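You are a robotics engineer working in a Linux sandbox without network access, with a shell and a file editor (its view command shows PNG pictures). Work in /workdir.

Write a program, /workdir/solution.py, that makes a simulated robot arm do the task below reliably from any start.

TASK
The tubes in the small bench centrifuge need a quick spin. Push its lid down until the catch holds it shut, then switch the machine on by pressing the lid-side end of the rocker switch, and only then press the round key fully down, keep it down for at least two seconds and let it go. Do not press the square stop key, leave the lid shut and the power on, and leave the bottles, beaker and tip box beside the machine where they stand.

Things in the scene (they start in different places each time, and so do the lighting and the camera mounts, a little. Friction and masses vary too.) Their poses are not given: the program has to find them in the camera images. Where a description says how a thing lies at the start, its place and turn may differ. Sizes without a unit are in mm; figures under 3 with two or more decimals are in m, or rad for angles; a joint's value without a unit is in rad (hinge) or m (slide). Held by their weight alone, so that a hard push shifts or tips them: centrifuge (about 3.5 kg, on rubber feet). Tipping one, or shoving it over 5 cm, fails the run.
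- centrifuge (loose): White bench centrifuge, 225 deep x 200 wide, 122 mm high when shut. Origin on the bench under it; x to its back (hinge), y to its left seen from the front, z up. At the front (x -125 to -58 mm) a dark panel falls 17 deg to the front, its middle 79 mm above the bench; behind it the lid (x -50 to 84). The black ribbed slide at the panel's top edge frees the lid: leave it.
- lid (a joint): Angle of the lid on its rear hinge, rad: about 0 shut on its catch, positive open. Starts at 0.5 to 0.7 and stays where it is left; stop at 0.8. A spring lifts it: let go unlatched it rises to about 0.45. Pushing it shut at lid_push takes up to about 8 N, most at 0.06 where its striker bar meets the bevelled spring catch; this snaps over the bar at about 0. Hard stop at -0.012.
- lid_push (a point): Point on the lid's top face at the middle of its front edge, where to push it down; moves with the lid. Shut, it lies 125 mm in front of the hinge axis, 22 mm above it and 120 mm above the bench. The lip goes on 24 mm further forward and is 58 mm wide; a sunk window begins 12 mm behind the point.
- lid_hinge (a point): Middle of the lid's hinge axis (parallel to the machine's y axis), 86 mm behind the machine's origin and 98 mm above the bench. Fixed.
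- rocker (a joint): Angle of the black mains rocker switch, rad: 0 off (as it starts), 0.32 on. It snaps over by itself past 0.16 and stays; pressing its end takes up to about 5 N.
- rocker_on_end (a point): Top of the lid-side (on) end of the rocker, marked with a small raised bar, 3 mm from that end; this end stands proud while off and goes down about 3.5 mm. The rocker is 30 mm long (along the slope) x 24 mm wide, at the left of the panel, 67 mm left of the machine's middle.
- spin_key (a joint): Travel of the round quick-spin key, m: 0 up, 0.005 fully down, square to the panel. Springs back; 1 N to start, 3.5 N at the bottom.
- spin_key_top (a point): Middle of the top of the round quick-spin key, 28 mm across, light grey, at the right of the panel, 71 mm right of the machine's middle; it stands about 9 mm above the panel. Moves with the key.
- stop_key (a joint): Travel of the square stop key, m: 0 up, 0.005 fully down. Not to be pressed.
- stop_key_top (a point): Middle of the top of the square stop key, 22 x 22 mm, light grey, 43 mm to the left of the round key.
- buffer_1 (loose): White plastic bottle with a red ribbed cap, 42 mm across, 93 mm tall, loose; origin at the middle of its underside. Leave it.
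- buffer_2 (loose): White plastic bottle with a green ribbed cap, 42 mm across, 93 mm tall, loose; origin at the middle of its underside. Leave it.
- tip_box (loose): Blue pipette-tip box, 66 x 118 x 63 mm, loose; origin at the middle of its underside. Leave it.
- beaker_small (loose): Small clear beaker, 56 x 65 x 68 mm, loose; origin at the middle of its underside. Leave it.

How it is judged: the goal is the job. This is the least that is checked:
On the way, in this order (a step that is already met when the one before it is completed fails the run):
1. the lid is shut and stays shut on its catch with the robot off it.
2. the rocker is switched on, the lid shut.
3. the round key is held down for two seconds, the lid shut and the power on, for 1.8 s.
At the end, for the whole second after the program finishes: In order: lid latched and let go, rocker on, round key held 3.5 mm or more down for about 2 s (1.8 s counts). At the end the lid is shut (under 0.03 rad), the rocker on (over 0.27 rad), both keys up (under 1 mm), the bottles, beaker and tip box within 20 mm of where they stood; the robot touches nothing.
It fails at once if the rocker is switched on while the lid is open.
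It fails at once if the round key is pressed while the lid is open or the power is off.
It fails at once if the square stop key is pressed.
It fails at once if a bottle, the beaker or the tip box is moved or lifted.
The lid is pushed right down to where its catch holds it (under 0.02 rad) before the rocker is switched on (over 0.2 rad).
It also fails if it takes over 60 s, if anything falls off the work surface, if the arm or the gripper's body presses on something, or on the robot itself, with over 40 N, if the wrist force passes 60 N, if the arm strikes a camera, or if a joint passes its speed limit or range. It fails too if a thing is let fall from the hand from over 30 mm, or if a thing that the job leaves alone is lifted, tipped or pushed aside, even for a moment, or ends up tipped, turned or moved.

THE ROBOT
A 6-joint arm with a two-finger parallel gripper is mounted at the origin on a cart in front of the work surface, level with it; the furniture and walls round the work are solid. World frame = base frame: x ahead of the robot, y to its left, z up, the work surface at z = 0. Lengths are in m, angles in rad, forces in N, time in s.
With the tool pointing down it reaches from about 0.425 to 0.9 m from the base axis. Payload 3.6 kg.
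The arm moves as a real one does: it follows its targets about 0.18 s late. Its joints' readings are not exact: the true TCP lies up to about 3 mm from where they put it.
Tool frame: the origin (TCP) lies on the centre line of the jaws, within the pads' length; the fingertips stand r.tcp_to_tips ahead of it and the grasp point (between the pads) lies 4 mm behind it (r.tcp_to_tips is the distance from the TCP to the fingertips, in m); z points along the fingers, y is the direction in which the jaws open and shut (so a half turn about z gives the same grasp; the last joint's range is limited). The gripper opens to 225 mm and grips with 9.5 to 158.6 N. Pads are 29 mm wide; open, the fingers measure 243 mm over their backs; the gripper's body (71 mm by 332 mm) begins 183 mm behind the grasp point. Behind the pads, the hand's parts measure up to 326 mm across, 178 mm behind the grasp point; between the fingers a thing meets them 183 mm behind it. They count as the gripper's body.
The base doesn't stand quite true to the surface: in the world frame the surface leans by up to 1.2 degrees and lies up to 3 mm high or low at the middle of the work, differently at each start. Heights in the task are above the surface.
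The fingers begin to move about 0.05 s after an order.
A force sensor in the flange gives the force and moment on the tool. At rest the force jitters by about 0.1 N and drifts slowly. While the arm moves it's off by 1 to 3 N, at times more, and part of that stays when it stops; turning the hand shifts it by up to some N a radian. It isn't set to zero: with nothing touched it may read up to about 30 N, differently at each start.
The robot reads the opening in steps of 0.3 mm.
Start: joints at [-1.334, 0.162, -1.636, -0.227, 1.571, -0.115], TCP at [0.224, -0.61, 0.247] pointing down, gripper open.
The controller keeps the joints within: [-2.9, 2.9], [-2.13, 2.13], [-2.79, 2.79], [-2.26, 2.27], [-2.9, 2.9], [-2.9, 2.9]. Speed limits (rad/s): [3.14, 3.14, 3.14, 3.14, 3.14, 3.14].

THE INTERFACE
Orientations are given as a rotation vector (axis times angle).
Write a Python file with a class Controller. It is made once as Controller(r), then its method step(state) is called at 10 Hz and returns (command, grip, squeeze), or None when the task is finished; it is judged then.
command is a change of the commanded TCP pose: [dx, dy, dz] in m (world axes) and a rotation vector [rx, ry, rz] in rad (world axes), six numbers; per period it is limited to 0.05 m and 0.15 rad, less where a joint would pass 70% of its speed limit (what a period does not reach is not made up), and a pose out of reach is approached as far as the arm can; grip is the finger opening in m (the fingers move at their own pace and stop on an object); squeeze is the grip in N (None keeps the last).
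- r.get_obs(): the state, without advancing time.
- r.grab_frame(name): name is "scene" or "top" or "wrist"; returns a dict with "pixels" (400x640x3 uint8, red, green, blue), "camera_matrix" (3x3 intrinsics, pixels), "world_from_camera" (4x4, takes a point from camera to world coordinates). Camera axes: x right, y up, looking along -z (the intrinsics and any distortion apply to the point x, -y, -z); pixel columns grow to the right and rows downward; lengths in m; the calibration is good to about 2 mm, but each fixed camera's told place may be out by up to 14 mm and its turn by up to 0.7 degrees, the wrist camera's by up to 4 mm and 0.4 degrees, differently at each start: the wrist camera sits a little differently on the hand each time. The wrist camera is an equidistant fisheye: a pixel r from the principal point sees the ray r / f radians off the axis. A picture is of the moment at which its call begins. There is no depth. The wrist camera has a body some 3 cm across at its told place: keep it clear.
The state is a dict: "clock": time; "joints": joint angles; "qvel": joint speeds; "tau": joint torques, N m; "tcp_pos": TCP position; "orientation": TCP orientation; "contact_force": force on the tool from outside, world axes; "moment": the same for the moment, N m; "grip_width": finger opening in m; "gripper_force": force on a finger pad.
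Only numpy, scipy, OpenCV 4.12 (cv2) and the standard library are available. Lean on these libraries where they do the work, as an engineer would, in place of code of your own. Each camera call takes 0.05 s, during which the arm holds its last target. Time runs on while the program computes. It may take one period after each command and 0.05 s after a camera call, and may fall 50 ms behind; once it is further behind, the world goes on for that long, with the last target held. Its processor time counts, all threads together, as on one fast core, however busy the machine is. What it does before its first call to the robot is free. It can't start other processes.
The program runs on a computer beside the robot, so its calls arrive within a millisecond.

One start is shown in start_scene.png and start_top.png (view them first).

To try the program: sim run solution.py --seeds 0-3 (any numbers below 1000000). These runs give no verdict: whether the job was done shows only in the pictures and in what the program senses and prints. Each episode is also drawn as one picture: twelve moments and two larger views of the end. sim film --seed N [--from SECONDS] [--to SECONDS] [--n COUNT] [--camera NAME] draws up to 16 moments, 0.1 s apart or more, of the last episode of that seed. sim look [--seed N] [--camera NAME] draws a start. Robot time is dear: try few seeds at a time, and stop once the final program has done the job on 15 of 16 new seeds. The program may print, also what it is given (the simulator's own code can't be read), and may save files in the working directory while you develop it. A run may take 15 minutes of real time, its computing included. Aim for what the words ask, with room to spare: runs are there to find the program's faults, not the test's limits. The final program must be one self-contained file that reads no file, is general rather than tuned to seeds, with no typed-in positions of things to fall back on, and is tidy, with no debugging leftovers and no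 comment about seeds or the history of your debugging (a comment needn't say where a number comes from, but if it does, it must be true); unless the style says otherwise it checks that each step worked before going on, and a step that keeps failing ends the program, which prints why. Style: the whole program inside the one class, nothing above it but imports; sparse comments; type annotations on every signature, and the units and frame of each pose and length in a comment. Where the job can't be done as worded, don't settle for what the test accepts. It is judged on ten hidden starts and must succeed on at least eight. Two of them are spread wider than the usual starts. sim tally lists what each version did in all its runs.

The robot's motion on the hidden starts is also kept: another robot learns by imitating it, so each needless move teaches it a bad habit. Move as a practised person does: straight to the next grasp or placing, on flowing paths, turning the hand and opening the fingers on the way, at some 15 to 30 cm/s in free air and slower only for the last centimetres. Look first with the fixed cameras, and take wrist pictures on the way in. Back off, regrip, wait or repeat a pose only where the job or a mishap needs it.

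View /workdir/start_scene.png

View /workdir/start_top.png

```bash
cd /workdir; ls -la; sim --help; sim run --help; sim look --help; sim film --help; nproc; python3 -c "import cv2,scipy,numpy;print(cv2.__version__,scipy.__version__,numpy.__version__)"
```

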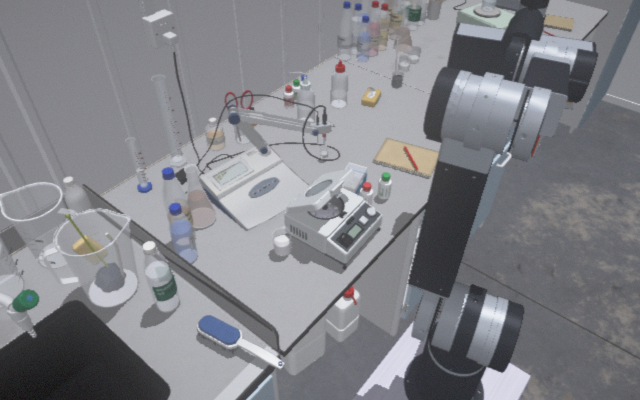

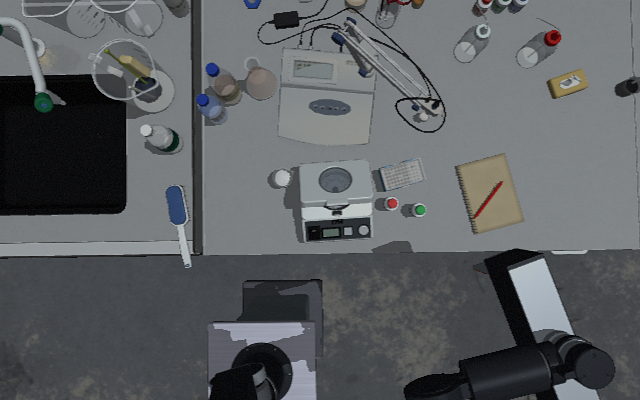

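```text
total 780
drwxr-xr-x  3 agent agent   4096 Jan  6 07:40 .
drwxr-xr-x 23 root  root    4096 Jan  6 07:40 ..
drwxr-xr-x  2 agent agent   4096 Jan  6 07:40 pics
-rw-r--r--  1 agent agent 402038 Jan  1  1970 start_scene.png
-rw-r--r--  1 agent agent 378991 Jan  1  1970 start_top.png
usage: sim [-h] {run,look,film,tally} ...

positional arguments:
  {run,look,film,tally}

options:
  -h, --help            show this help message and exit
usage: sim run [-h] [--seeds SEEDS] [--film] program

positional arguments:
  program

options:
  -h, --help     show this help message and exit
  --seeds SEEDS
  --film
usage: sim look [-h] [--seed SEED] [--camera CAMERA]

options:
  -h, --help       show this help message and exit
  --seed SEED
  --camera CAMERA
usage: sim film [-h] [--seed SEED] [--from START] [--to STOP] [--n N]
                [--camera CAMERA]

options:
  -h, --help       show this help message and exit
  --seed SEED
  --from START
  --to STOP
  --n N
  --camera CAMERA
4
4.12.0 1.16.1 2.3.5
```

```bash
cd /workdir; mkdir -p data; cat > probe.py <<'E'
import numpy as np, cv2, pickle, os, time
class Controller:
    def __init__(s, r):
        s.r=r
    def step(s, st):
        r=s.r
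        d={n:r.grab_frame(n) for n in ("scene","top","wrist")}
        d['st']=st
        k=len([f for f in os.listdir('/workdir/data') if f.startswith('start')])
        pickle.dump(d,open(f'/workdir/data/start{k}.pkl','wb'))
        np.set_printoptions(precision=4,suppress=True)
        print(k,st, r.tcp_to_tips, [a for a in dir(r) if not a.startswith('_')])
        for n in ("scene","top","wrist"):
            print(n,{a:b for a,b in d[n].items() if a!='pixels'})
        return None
E
sim run probe.py --seeds 0-1; ls pics data
```

```text
seed 0: ran (1.45 s)
  peaks (forces smoothed over 0.04 s; joint_speed as a share of its limit): {'wrist_N': 0.26, 'joint_speed': 0.0}
  printed:
    0 {'clock': 0.0, 'joints': array([-1.3343,  0.1618, -1.6363, -0.2264,  1.5708, -0.1154]), 'qvel': array([ 0.0008, -0.0005, -0.0018, -0.0006, -0.0014, -0.0001]), 'tau': array([ -0.2067, -59.0053,  46.0112, -11.1218,  -0.0049,   0.0026]), 'tcp_pos': array([ 0.2239, -0.61  ,  0.2461]), 'orientation': array([-2.5755,  1.7981,  0.001 ]), 'contact_force': array([  6.8455,  13.2329, -22.17  ]), 'moment': array([ 0.4399, -0.0205,  0.1252]), 'gripper_force': 0.0, 'grip_width': 0.224924} 0.008 ['Unreachable', 'get_obs', 'grab_frame', 'tcp_to_tips']
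    scene {'camera_matrix': array([[499.4265,   0.    , 317.7865],
           [  0.    , 499.4265, 196.6329],
           [  0.    ,   0.    ,   1.    ]]), 'world_from_camera': array([[-0.8022,  0.3987, -0.4445, -0.1323],
           [-0.5965, -0.5671,  0.5679,  0.6052],
           [-0.0256,  0.7207,  0.6928,  1.1138],
           [ 0.    ,  0.    ,  0.    ,  1.    ]])}
    top {'camera_matrix': array([[491.4291,   0.    , 315.9573],
           [  0.    , 491.4291, 195.4285],
           [  0.    ,   0.    ,   1.    ]]), 'world_from_camera': array([[-0.003 ,  0.9986, -0.0535,  0.4729],
           [-0.9999, -0.0035, -0.0101, -0.1818],
           [-0.0102,  0.0535,  0.9985,  1.4533],
           [ 0.    ,  0.    ,  0.    ,  1.    ]])}
    wrist {'camera_matrix': array([[309.7069,   0.    , 317.849 ],
           [  0.    , 309.7069, 202.6971],
           [  0.    ,   0.    ,   1.    ]]), 'world_from_camera': array([[-0.9387,  0.3345,  0.0829,  0.2565],
           [-0.3446, -0.9114, -0.2248, -0.7035],
           [ 0.0004, -0.2396,  0.9709,  0.5327],
           [ 0.    ,  0.    ,  0.    ,  1.    ]])}
seed 1: ran (1.45 s)
  peaks (forces smoothed over 0.04 s; joint_speed as a share of its limit): {'wrist_N': 0.29, 'joint_speed': 0.0}
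  printed:
    1 {'clock': 0.0, 'joints': array([-1.3343,  0.1619, -1.6363, -0.2264,  1.5708, -0.1153]), 'qvel': array([-0.0003,  0.0002, -0.0016, -0.0002,  0.0019,  0.0015]), 'tau': array([  0.8447, -59.4648,  40.8126, -11.0838,   0.0885,   0.0055]), 'tcp_pos': array([ 0.2239, -0.6099,  0.246 ]), 'orientation': array([-2.5754,  1.7981,  0.0011]), 'contact_force': array([  1.9915, -12.5613,  -5.7154]), 'moment': array([0.0461, 0.0045, 0.028 ]), 'gripper_force': 0.0, 'grip_width': 0.224924} 0.008 ['Unreachable', 'get_obs', 'grab_frame', 'tcp_to_tips']
    scene {'camera_matrix': array([[499.4265,   0.    , 317.7865],
           [  0.    , 499.4265, 196.6329],
           [  0.    ,   0.    ,   1.    ]]), 'world_from_camera': array([[-0.7722,  0.4417, -0.4567, -0.0948],
           [-0.6354, -0.5296,  0.562 ,  0.6395],
           [ 0.0063,  0.7241,  0.6896,  1.1065],
           [ 0.    ,  0.    ,  0.    ,  1.    ]])}
    top {'camera_matrix': array([[491.4291,   0.    , 315.9573],
           [  0.    , 491.4291, 195.4285],
           [  0.    ,   0.    ,   1.    ]]), 'world_from_camera': array([[-0.019 ,  0.9997, -0.0134,  0.4861],
           [-0.9998, -0.019 ,  0.0024, -0.1717],
           [ 0.0022,  0.0135,  0.9999,  1.4404],
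           [ 0.    ,  0.    ,  0.    ,  1.    ]])}
    wrist {'camera_matrix': array([[309.7069,   0.    , 317.849 ],
           [  0.    , 309.7069, 202.6971],
           [  0.    ,   0.    ,   1.    ]]), 'world_from_camera': array([[-0.9387,  0.3345,  0.0829,  0.2565],
           [-0.3446, -0.9114, -0.2248, -0.7035],
           [ 0.0004, -0.2396,  0.9709,  0.5327],
           [ 0.    ,  0.    ,  0.    ,  1.    ]])}
2 run
data:
start0.pkl
start1.pkl

pics:
```

```bash
cd /workdir; sim run probe.py --seeds 2-11 >/dev/null; ls data pics . ; cat > v.py <<'E'
import pickle,cv2,numpy as np
T=[];S=[]
for k in range(12):
    d=pickle.load(open(f'data/start{k}.pkl','rb'))
    T.append(cv2.resize(d['top']['pixels'][90:290,220:460,::-1],None,fx=2,fy=2,interpolation=cv2.INTER_CUBIC))
    S.append(cv2.resize(d['scene']['pixels'][110:310,220:460,::-1],None,fx=2,fy=2,interpolation=cv2.INTER_CUBIC))
g=lambda L:np.vstack([np.hstack(L[i:i+4]) for i in range(0,12,4)])
cv2.imwrite('T.png',g(T));cv2.imwrite('S.png',g(S));cv2.imwrite('W.png',d['wrist']['pixels'][:,:,::-1])
E
python3 v.py
```

View /workdir/T.png

View /workdir/S.png

View /workdir/W.png

```text
.:
data
pics
probe.py
start_scene.png
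start_top.png

data:
start0.pkl
start1.pkl
start10.pkl
start11.pkl
start2.pkl
start3.pkl
start4.pkl
start5.pkl
start6.pkl
start7.pkl
start8.pkl
start9.pkl

pics:
```

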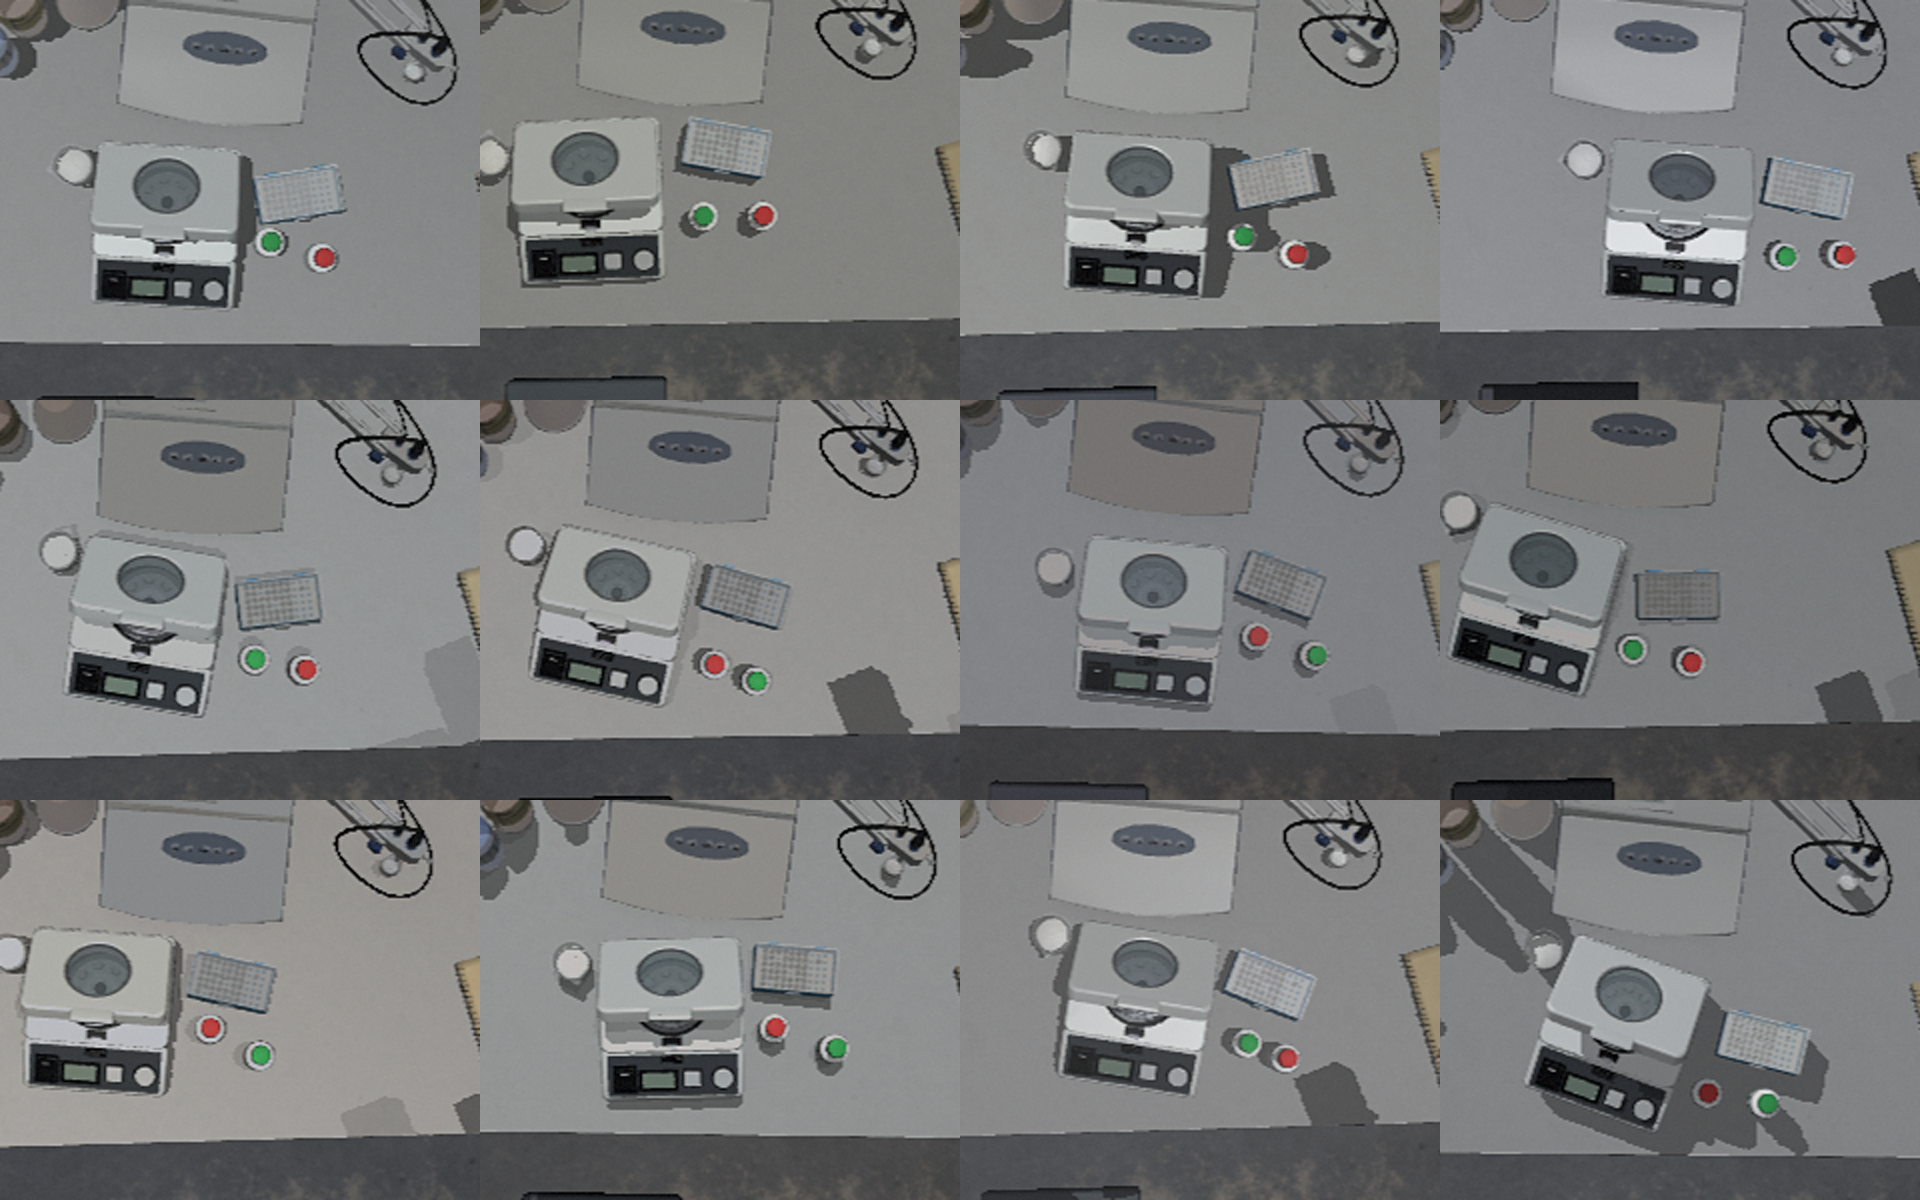

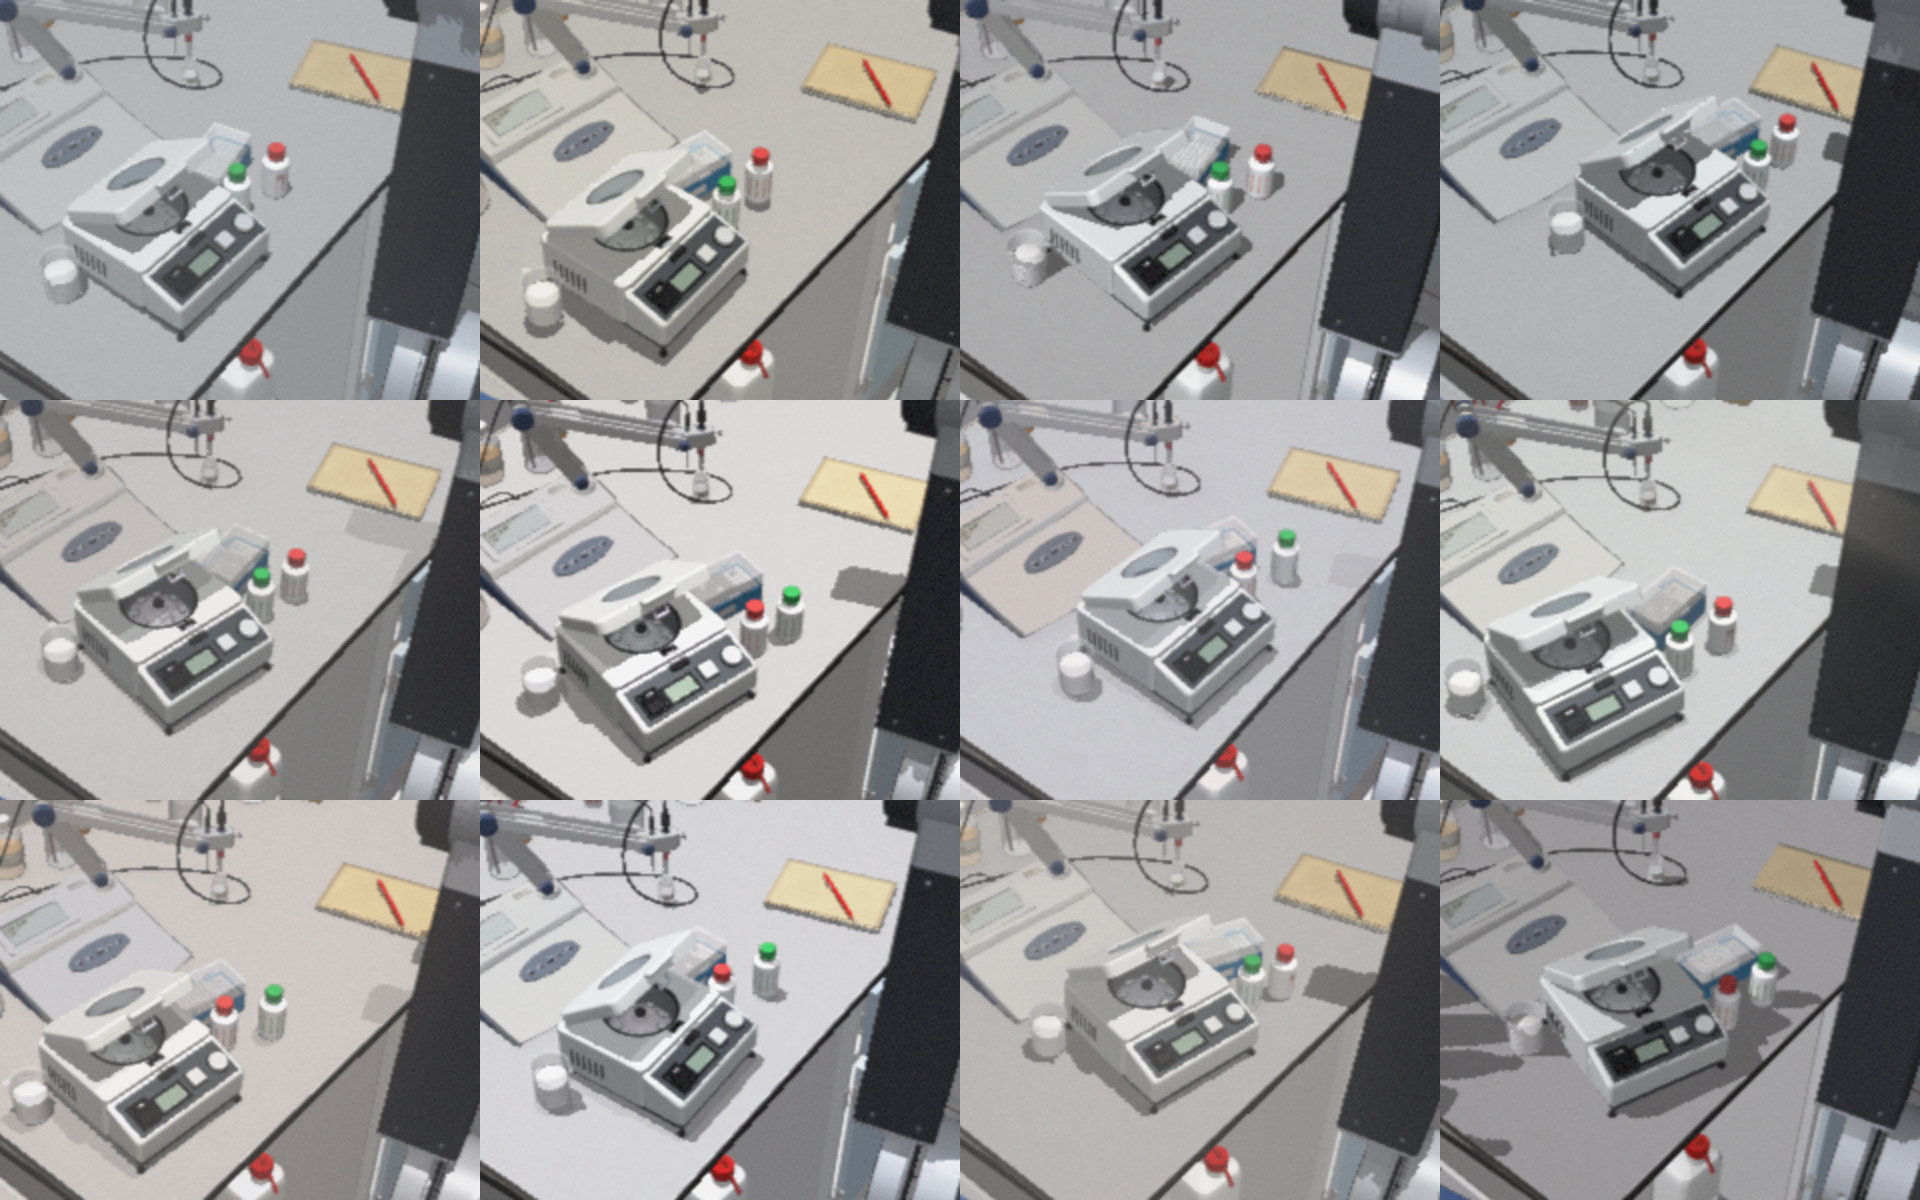

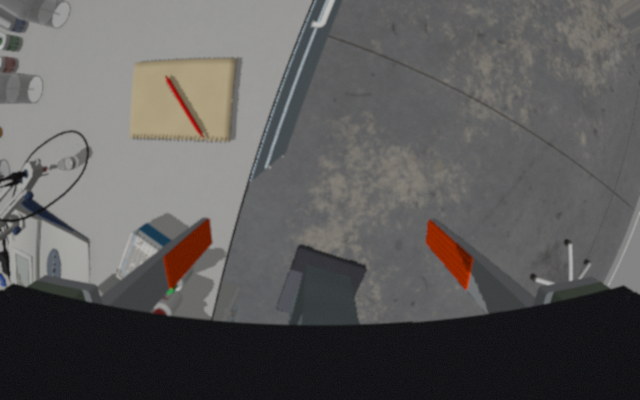

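```bash
cd /workdir; cat > probe2.py <<'E'
import numpy as np, cv2, pickle, os, time
from scipy.spatial.transform import Rotation as R
class Controller:
    def __init__(s, r):
        s.r=r; s.g=s.run()
    def step(s, st):
        s.st=st
        return next(s.g,None)
    def go(s,p,yaw,n):
        p=np.array(p);Rt=R.from_euler('z',yaw)*R.from_euler('x',np.pi)
        dp=p-s.p; dr=(Rt*s.R.inv()).as_rotvec()
        u=np.linspace(0,1,n+1);u=u*u*(3-2*u)
        for d in np.diff(u):
            yield np.r_[dp*d,dr*d],0.0,40
            s.log.append(s.st)
        s.p=p;s.R=Rt
        for i in range(5):
            yield np.zeros(6),0.0,40
            s.log.append(s.st)
        d=s.r.grab_frame('wrist');d['st']=s.st;s.fr.append(d)
        print(p,s.st['tcp_pos'],s.st['joints'],s.st['grip_width'],s.st['contact_force'])
    def run(s):
        np.set_printoptions(precision=4,suppress=True)
        s.log=[];s.fr=[]
        s.p=s.st['tcp_pos'].copy();s.R=R.from_rotvec(s.st['orientation'])
        yield from s.go([0.42,-0.36,0.26],-0.3,20)
        yield from s.go([0.5,-0.23,0.26],0,10)
        yield from s.go([0.40,-0.23,0.24],0,10)
        yield from s.go([0.37,-0.23,0.15],0,10)
        yield from s.go([0.37,-0.16,0.15],0,8)
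        yield from s.go([0.37,-0.30,0.15],0,10)
        yield from s.go([0.36,-0.10,0.15],0,14)
        pickle.dump((s.fr,s.log),open('/workdir/data/p2.pkl','wb'))
E
sim run probe2.py --seeds 0; cat > v.py <<'E'
import pickle,cv2,numpy as np
fr,log=pickle.load(open('data/p2.pkl','rb'))
L=[f['pixels'][:,:,::-1] for f in fr[:6]]
cv2.imwrite('W.png',np.vstack([np.hstack(L[:3]),np.hstack(L[3:])]))
cv2.imwrite('W2.png',cv2.resize(L[3][80:330,180:460],None,fx=5,fy=5,interpolation=cv2.INTER_CUBIC))
E
python3 v.py
```

View /workdir/W.png

View /workdir/W2.png

```text
seed 0: ran (13.35 s)
  peaks (forces smoothed over 0.04 s; joint_speed as a share of its limit): {'wrist_N': 3.19, 'joint_speed': 0.13}
  printed:
    [ 0.42 -0.36  0.26] [ 0.42   -0.3605  0.2605] [-0.845  -0.0714 -1.8413 -0.2002  1.5708 -0.5447] 0.000554 [ -0.4905  11.1015 -22.0629]
    [ 0.5  -0.23  0.26] [ 0.4992 -0.2301  0.2599] [-0.5684 -0.0789 -1.8486 -0.1982  1.5708 -0.568 ] 0.000554 [ -1.8936   9.4131 -22.1587]
    [ 0.4  -0.23  0.24] [ 0.4006 -0.2305  0.2408] [-0.6853 -0.2898 -2.0692 -0.2106  1.5715 -0.6854] 0.000554 [ -1.2769   9.2626 -22.1505]
    [ 0.37 -0.23  0.15] [ 0.3702 -0.2303  0.1507] [-0.7295 -0.2718 -2.3365 -0.4952  1.5715 -0.7295] 0.000554 [ -1.6281   9.6654 -21.667 ]
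    [ 0.37 -0.16  0.15] [ 0.3701 -0.1603  0.1505] [-0.5958 -0.3691 -2.3914 -0.4523  1.5715 -0.5957] 0.000554 [ -1.5129   9.1681 -21.846 ]
    [ 0.37 -0.3   0.15] [ 0.37   -0.3     0.1504] [-0.8395 -0.1594 -2.2588 -0.5292  1.5715 -0.8396] 0.000554 [ -1.7061   9.7359 -22.0061]
    [ 0.36 -0.1   0.15] [ 0.3602 -0.1003  0.1505] [-0.4736 -0.465  -2.4342 -0.3993  1.5715 -0.4735] 0.000554 [ -1.1844   9.1109 -22.1144]
seed 0 drawn, picture: /workdir/pics/film_13_0.png
1 run
```

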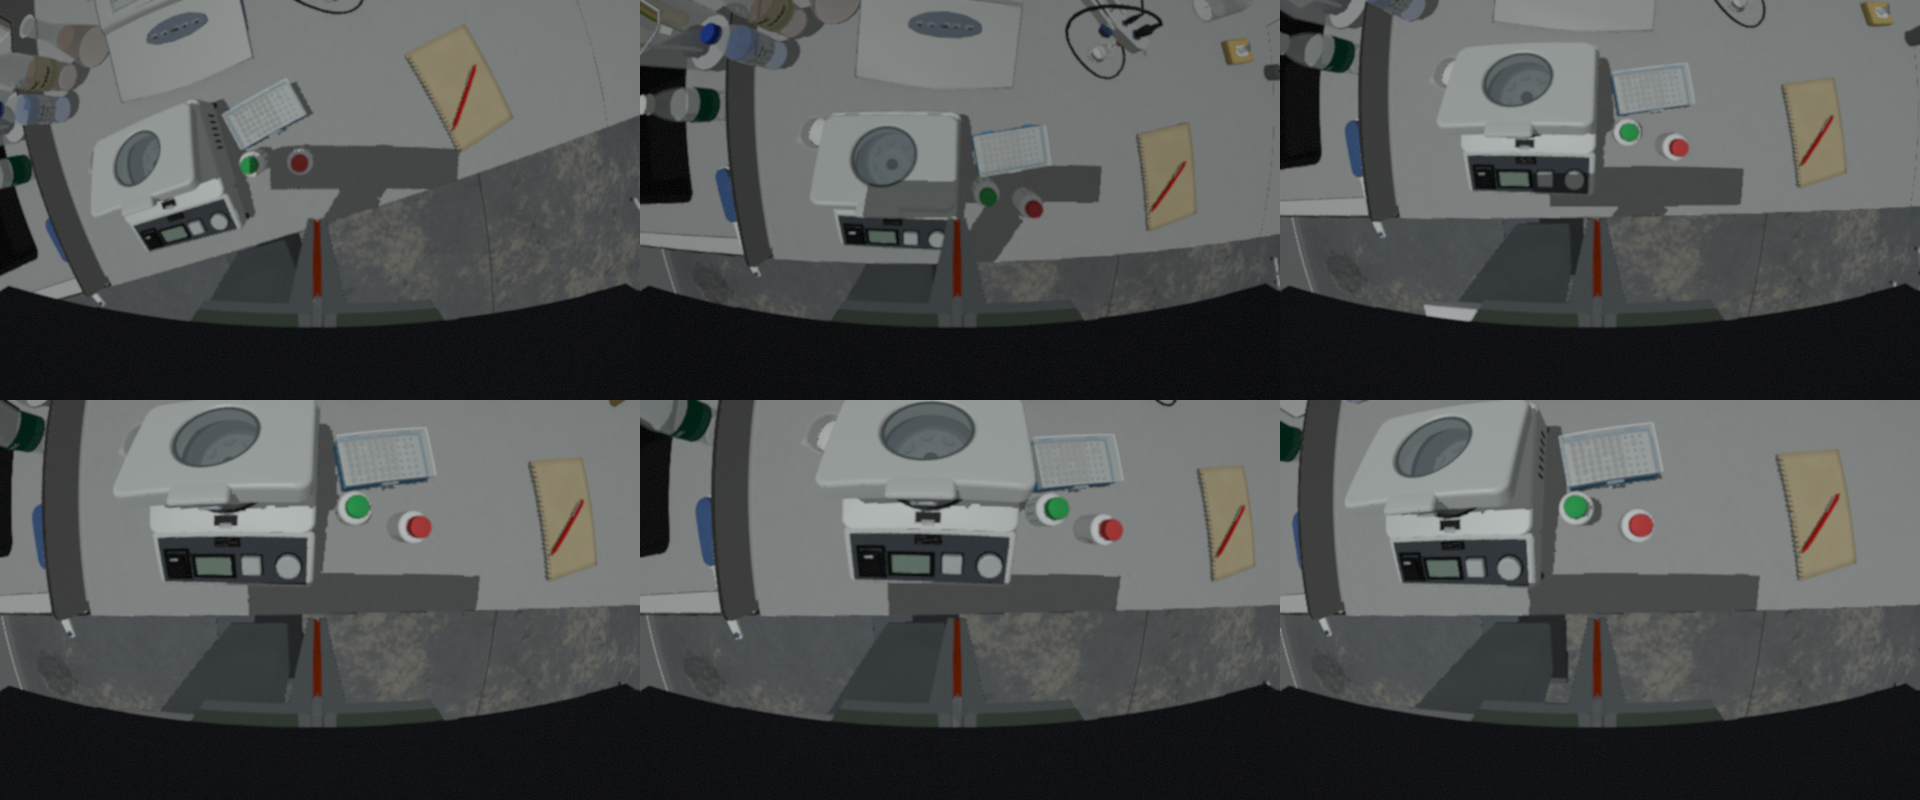

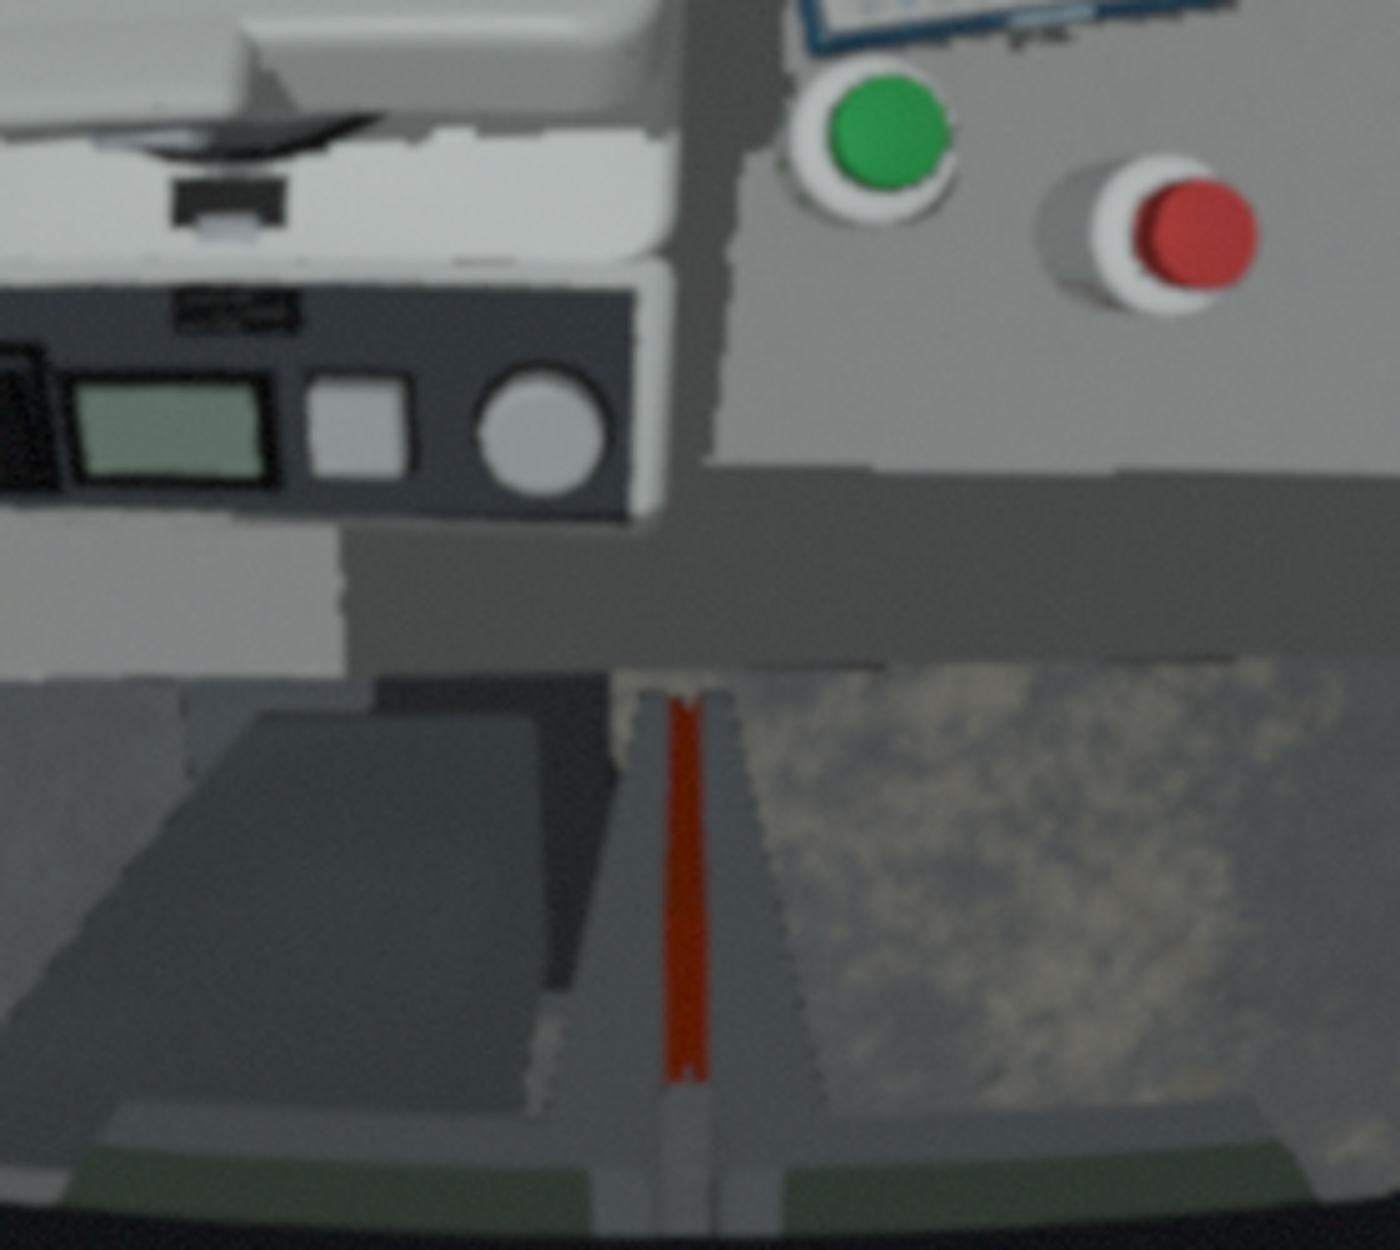

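View /workdir/pics/film_13_0.png

```bash
cd /workdir; cat > v.py <<'E'
import pickle,cv2,numpy as np
from scipy.spatial.transform import Rotation as R
np.set_printoptions(precision=4,suppress=True)
fr,log=pickle.load(open('data/p2.pkl','rb'))
for f in fr:
    T=np.eye(4);T[:3,:3]=R.from_rotvec(f['st']['orientation']).as_matrix();T[:3,3]=f['st']['tcp_pos']
    print((np.linalg.inv(T)@f['world_from_camera'])[:3].ravel())
for s in log[:45]:print(round(s['clock'],2),s['tcp_pos'],s['contact_force'],s['grip_width'])
L=[cv2.resize(fr[i]['pixels'][110:200,x:x+200,::-1],None,fx=8,fy=8,interpolation=cv2.INTER_CUBIC) for i,x in((4,195),(6,260))]
cv2.imwrite('W2.png',(255*(np.vstack(L)/255.)**0.6).astype(np.uint8))
E
python3 v.py
```

View /workdir/W2.png

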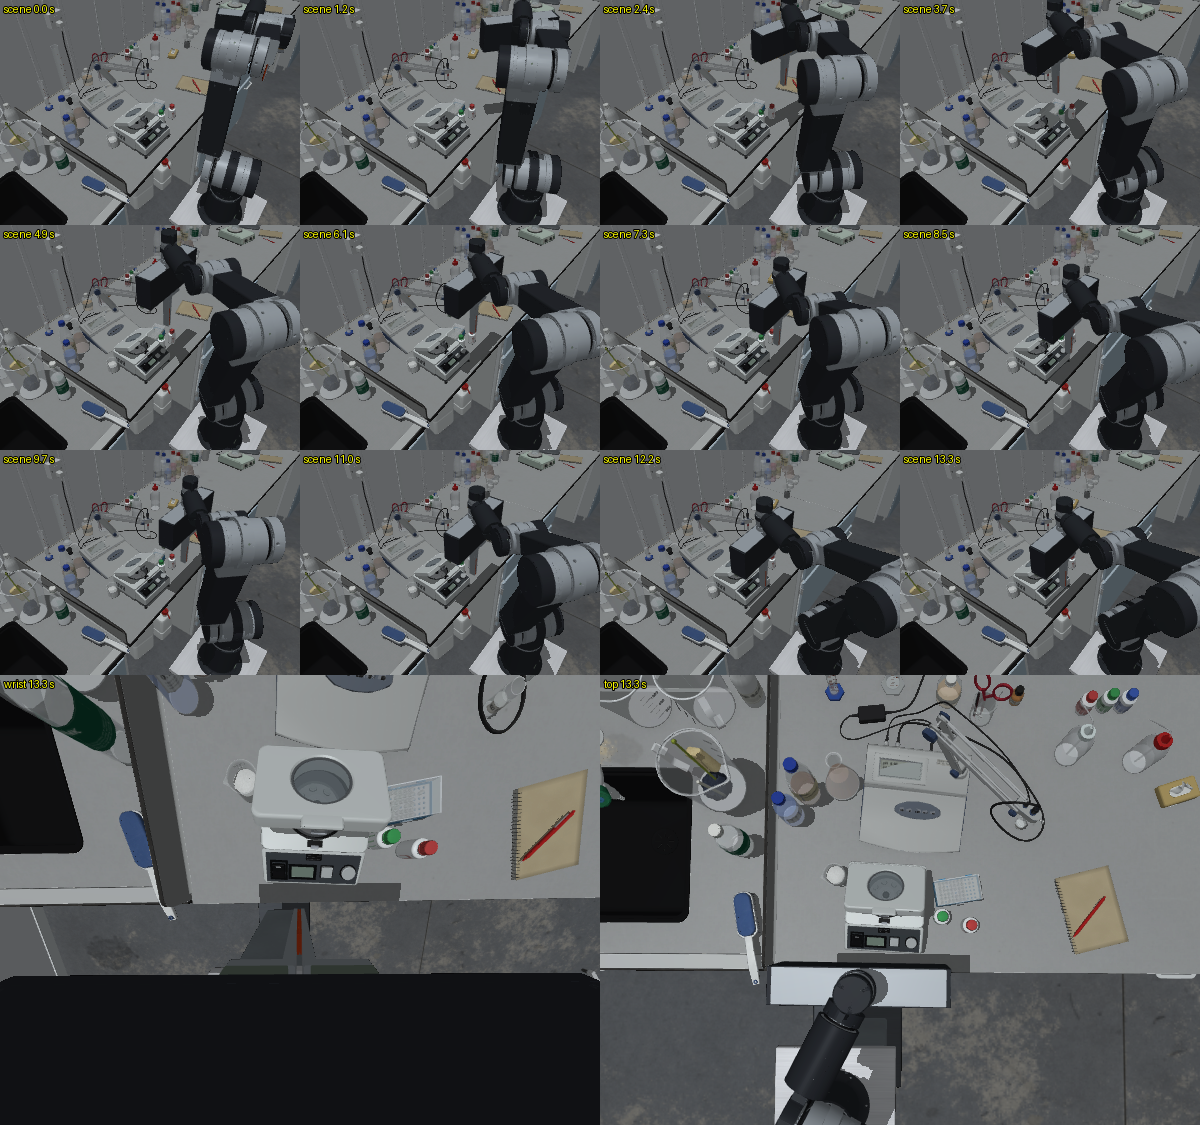

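```text
[ 0.      0.9711  0.2388  0.0988  1.      0.0001 -0.0005  0.0016 -0.0005
  0.2388 -0.9711 -0.2867]
[ 0.      0.9711  0.2387  0.0988  1.      0.0001 -0.0005  0.0016 -0.0005
  0.2387 -0.9711 -0.2867]
[-0.      0.9711  0.2387  0.0988  1.      0.0001 -0.0005  0.0016 -0.0005
  0.2387 -0.9711 -0.2867]
[ 0.0001  0.9711  0.2387  0.0988  1.      0.0001 -0.0005  0.0016 -0.0005
  0.2387 -0.9711 -0.2867]
[ 0.      0.9711  0.2387  0.0988  1.      0.0001 -0.0005  0.0016 -0.0005
  0.2387 -0.9711 -0.2868]
[ 0.0001  0.9711  0.2387  0.0988  1.      0.0001 -0.0005  0.0016 -0.0005
  0.2387 -0.9711 -0.2868]
[ 0.      0.9711  0.2387  0.0988  1.      0.0001 -0.0005  0.0016 -0.0005
  0.2387 -0.9711 -0.2867]
0.1 [ 0.2239 -0.6099  0.246 ] [  7.0224  13.1879 -21.8784] 0.22187700000000002
0.2 [ 0.2241 -0.6098  0.2461] [  5.086   13.6723 -24.465 ] 0.210243
0.3 [ 0.2269 -0.6076  0.2478] [  5.4256  11.8829 -20.8767] 0.196947
0.4 [ 0.2319 -0.6005  0.2478] [  4.8131  12.1801 -21.2115] 0.183374
0.5 [ 0.2392 -0.5905  0.2477] [  5.5107  12.4798 -21.5122] 0.170078
0.6 [ 0.2485 -0.5786  0.2482] [  4.3179  12.2843 -22.1352] 0.156505
0.7 [ 0.2595 -0.5652  0.2492] [  3.8336  12.5134 -21.827 ] 0.142932
0.8 [ 0.2716 -0.55    0.2501] [  3.9004  13.1812 -23.0081] 0.129359
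0.9 [ 0.2849 -0.5336  0.2513] [  3.3979  11.9712 -22.5548] 0.116063
1.0 [ 0.299  -0.5166  0.2527] [  4.1764  13.2432 -23.1807] 0.10249
1.1 [ 0.3137 -0.4991  0.2542] [  3.5903  12.912  -22.5537] 0.08891700000000001
1.2 [ 0.3288 -0.4815  0.256 ] [  4.2992  14.3127 -22.7166] 0.07534400000000001
1.3 [ 0.3434 -0.4634  0.2572] [  0.8358  12.619  -22.4592] 0.062048000000000006
1.4 [ 0.3575 -0.4454  0.2581] [  2.2598  14.7951 -22.825 ] 0.048475000000000004
1.5 [ 0.3708 -0.4282  0.2591] [  2.4064  14.0707 -22.1688] 0.034902
1.6 [ 0.3832 -0.4123  0.2599] [  1.6562  13.922  -21.6385] 0.021606
1.7 [ 0.3943 -0.3981  0.2607] [  1.3892  12.5048 -21.9569] 0.008033
1.8 [ 0.4032 -0.3852  0.2608] [  0.0874  12.8481 -22.4422] 0.001108
1.9 [ 0.4103 -0.3748  0.2606] [  1.2986  11.9853 -22.1234] 0.000554
2.0 [ 0.4154 -0.3674  0.2606] [  0.7313  12.0059 -21.9172] 0.000554
2.1 [ 0.4184 -0.3632  0.2607] [  0.1544  11.9103 -21.7459] 0.000554
2.2 [ 0.4195 -0.3614  0.2606] [ -0.4324  11.3964 -22.1113] 0.000554
2.3 [ 0.4198 -0.3608  0.2606] [ -0.4872  11.5576 -22.0065] 0.000554
2.4 [ 0.4199 -0.3606  0.2605] [ -0.3941  11.3122 -22.2932] 0.000554
2.5 [ 0.42   -0.3605  0.2605] [ -0.4905  11.1015 -22.0629] 0.000554
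2.65 [ 0.4202 -0.3602  0.2605] [ -0.4119  10.4948 -22.3724] 0.000554
2.75 [ 0.4216 -0.3579  0.2606] [ -0.9279  10.2332 -22.8832] 0.000554
2.85 [ 0.4257 -0.3513  0.2605] [ -1.01     8.4589 -21.5397] 0.000554
2.95 [ 0.4328 -0.3401  0.2605] [ -0.5465   9.7343 -21.2551] 0.000554
3.05 [ 0.4421 -0.3249  0.2604] [ -1.3613   8.5499 -20.7862] 0.000554
3.15 [ 0.453  -0.3074  0.2604] [ -0.5783  10.225  -22.5105] 0.000554
3.25 [ 0.4644 -0.2889  0.2605] [ -0.7929   9.7069 -21.4501] 0.000554
3.35 [ 0.4752 -0.2707  0.2605] [ -1.336    8.5668 -21.7962] 0.000554
3.45 [ 0.4842 -0.2541  0.2604] [ -1.268   10.6275 -20.8451] 0.000554
3.55 [ 0.4908 -0.2412  0.2605] [ -0.1768  10.1484 -23.0506] 0.000554
3.65 [ 0.4946 -0.2334  0.2597] [ -1.5836  10.8163 -22.5997] 0.000554
3.75 [ 0.4968 -0.2304  0.2593] [ -1.3657   9.9973 -22.6053] 0.000554
3.85 [ 0.4981 -0.2299  0.2596] [ -1.4631   9.2854 -21.882 ] 0.000554
3.95 [ 0.4988 -0.23    0.2598] [ -1.8375   9.4868 -22.1343] 0.000554
4.05 [ 0.4992 -0.2301  0.2599] [ -1.8936   9.4131 -22.1587] 0.000554
4.2 [ 0.4995 -0.23    0.26  ] [ -1.8766   9.4664 -21.9631] 0.000554
4.3 [ 0.4995 -0.2299  0.26  ] [ -0.5082   8.8345 -22.7913] 0.000554
4.4 [ 0.4954 -0.2293  0.2592] [ -0.4121   9.8834 -21.3352] 0.000554
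4.5 [ 0.4861 -0.2292  0.2572] [ -0.072    9.6043 -22.4091] 0.000554
4.6 [ 0.4738 -0.2296  0.255 ] [  0.0106  10.0199 -21.8654] 0.000554
```

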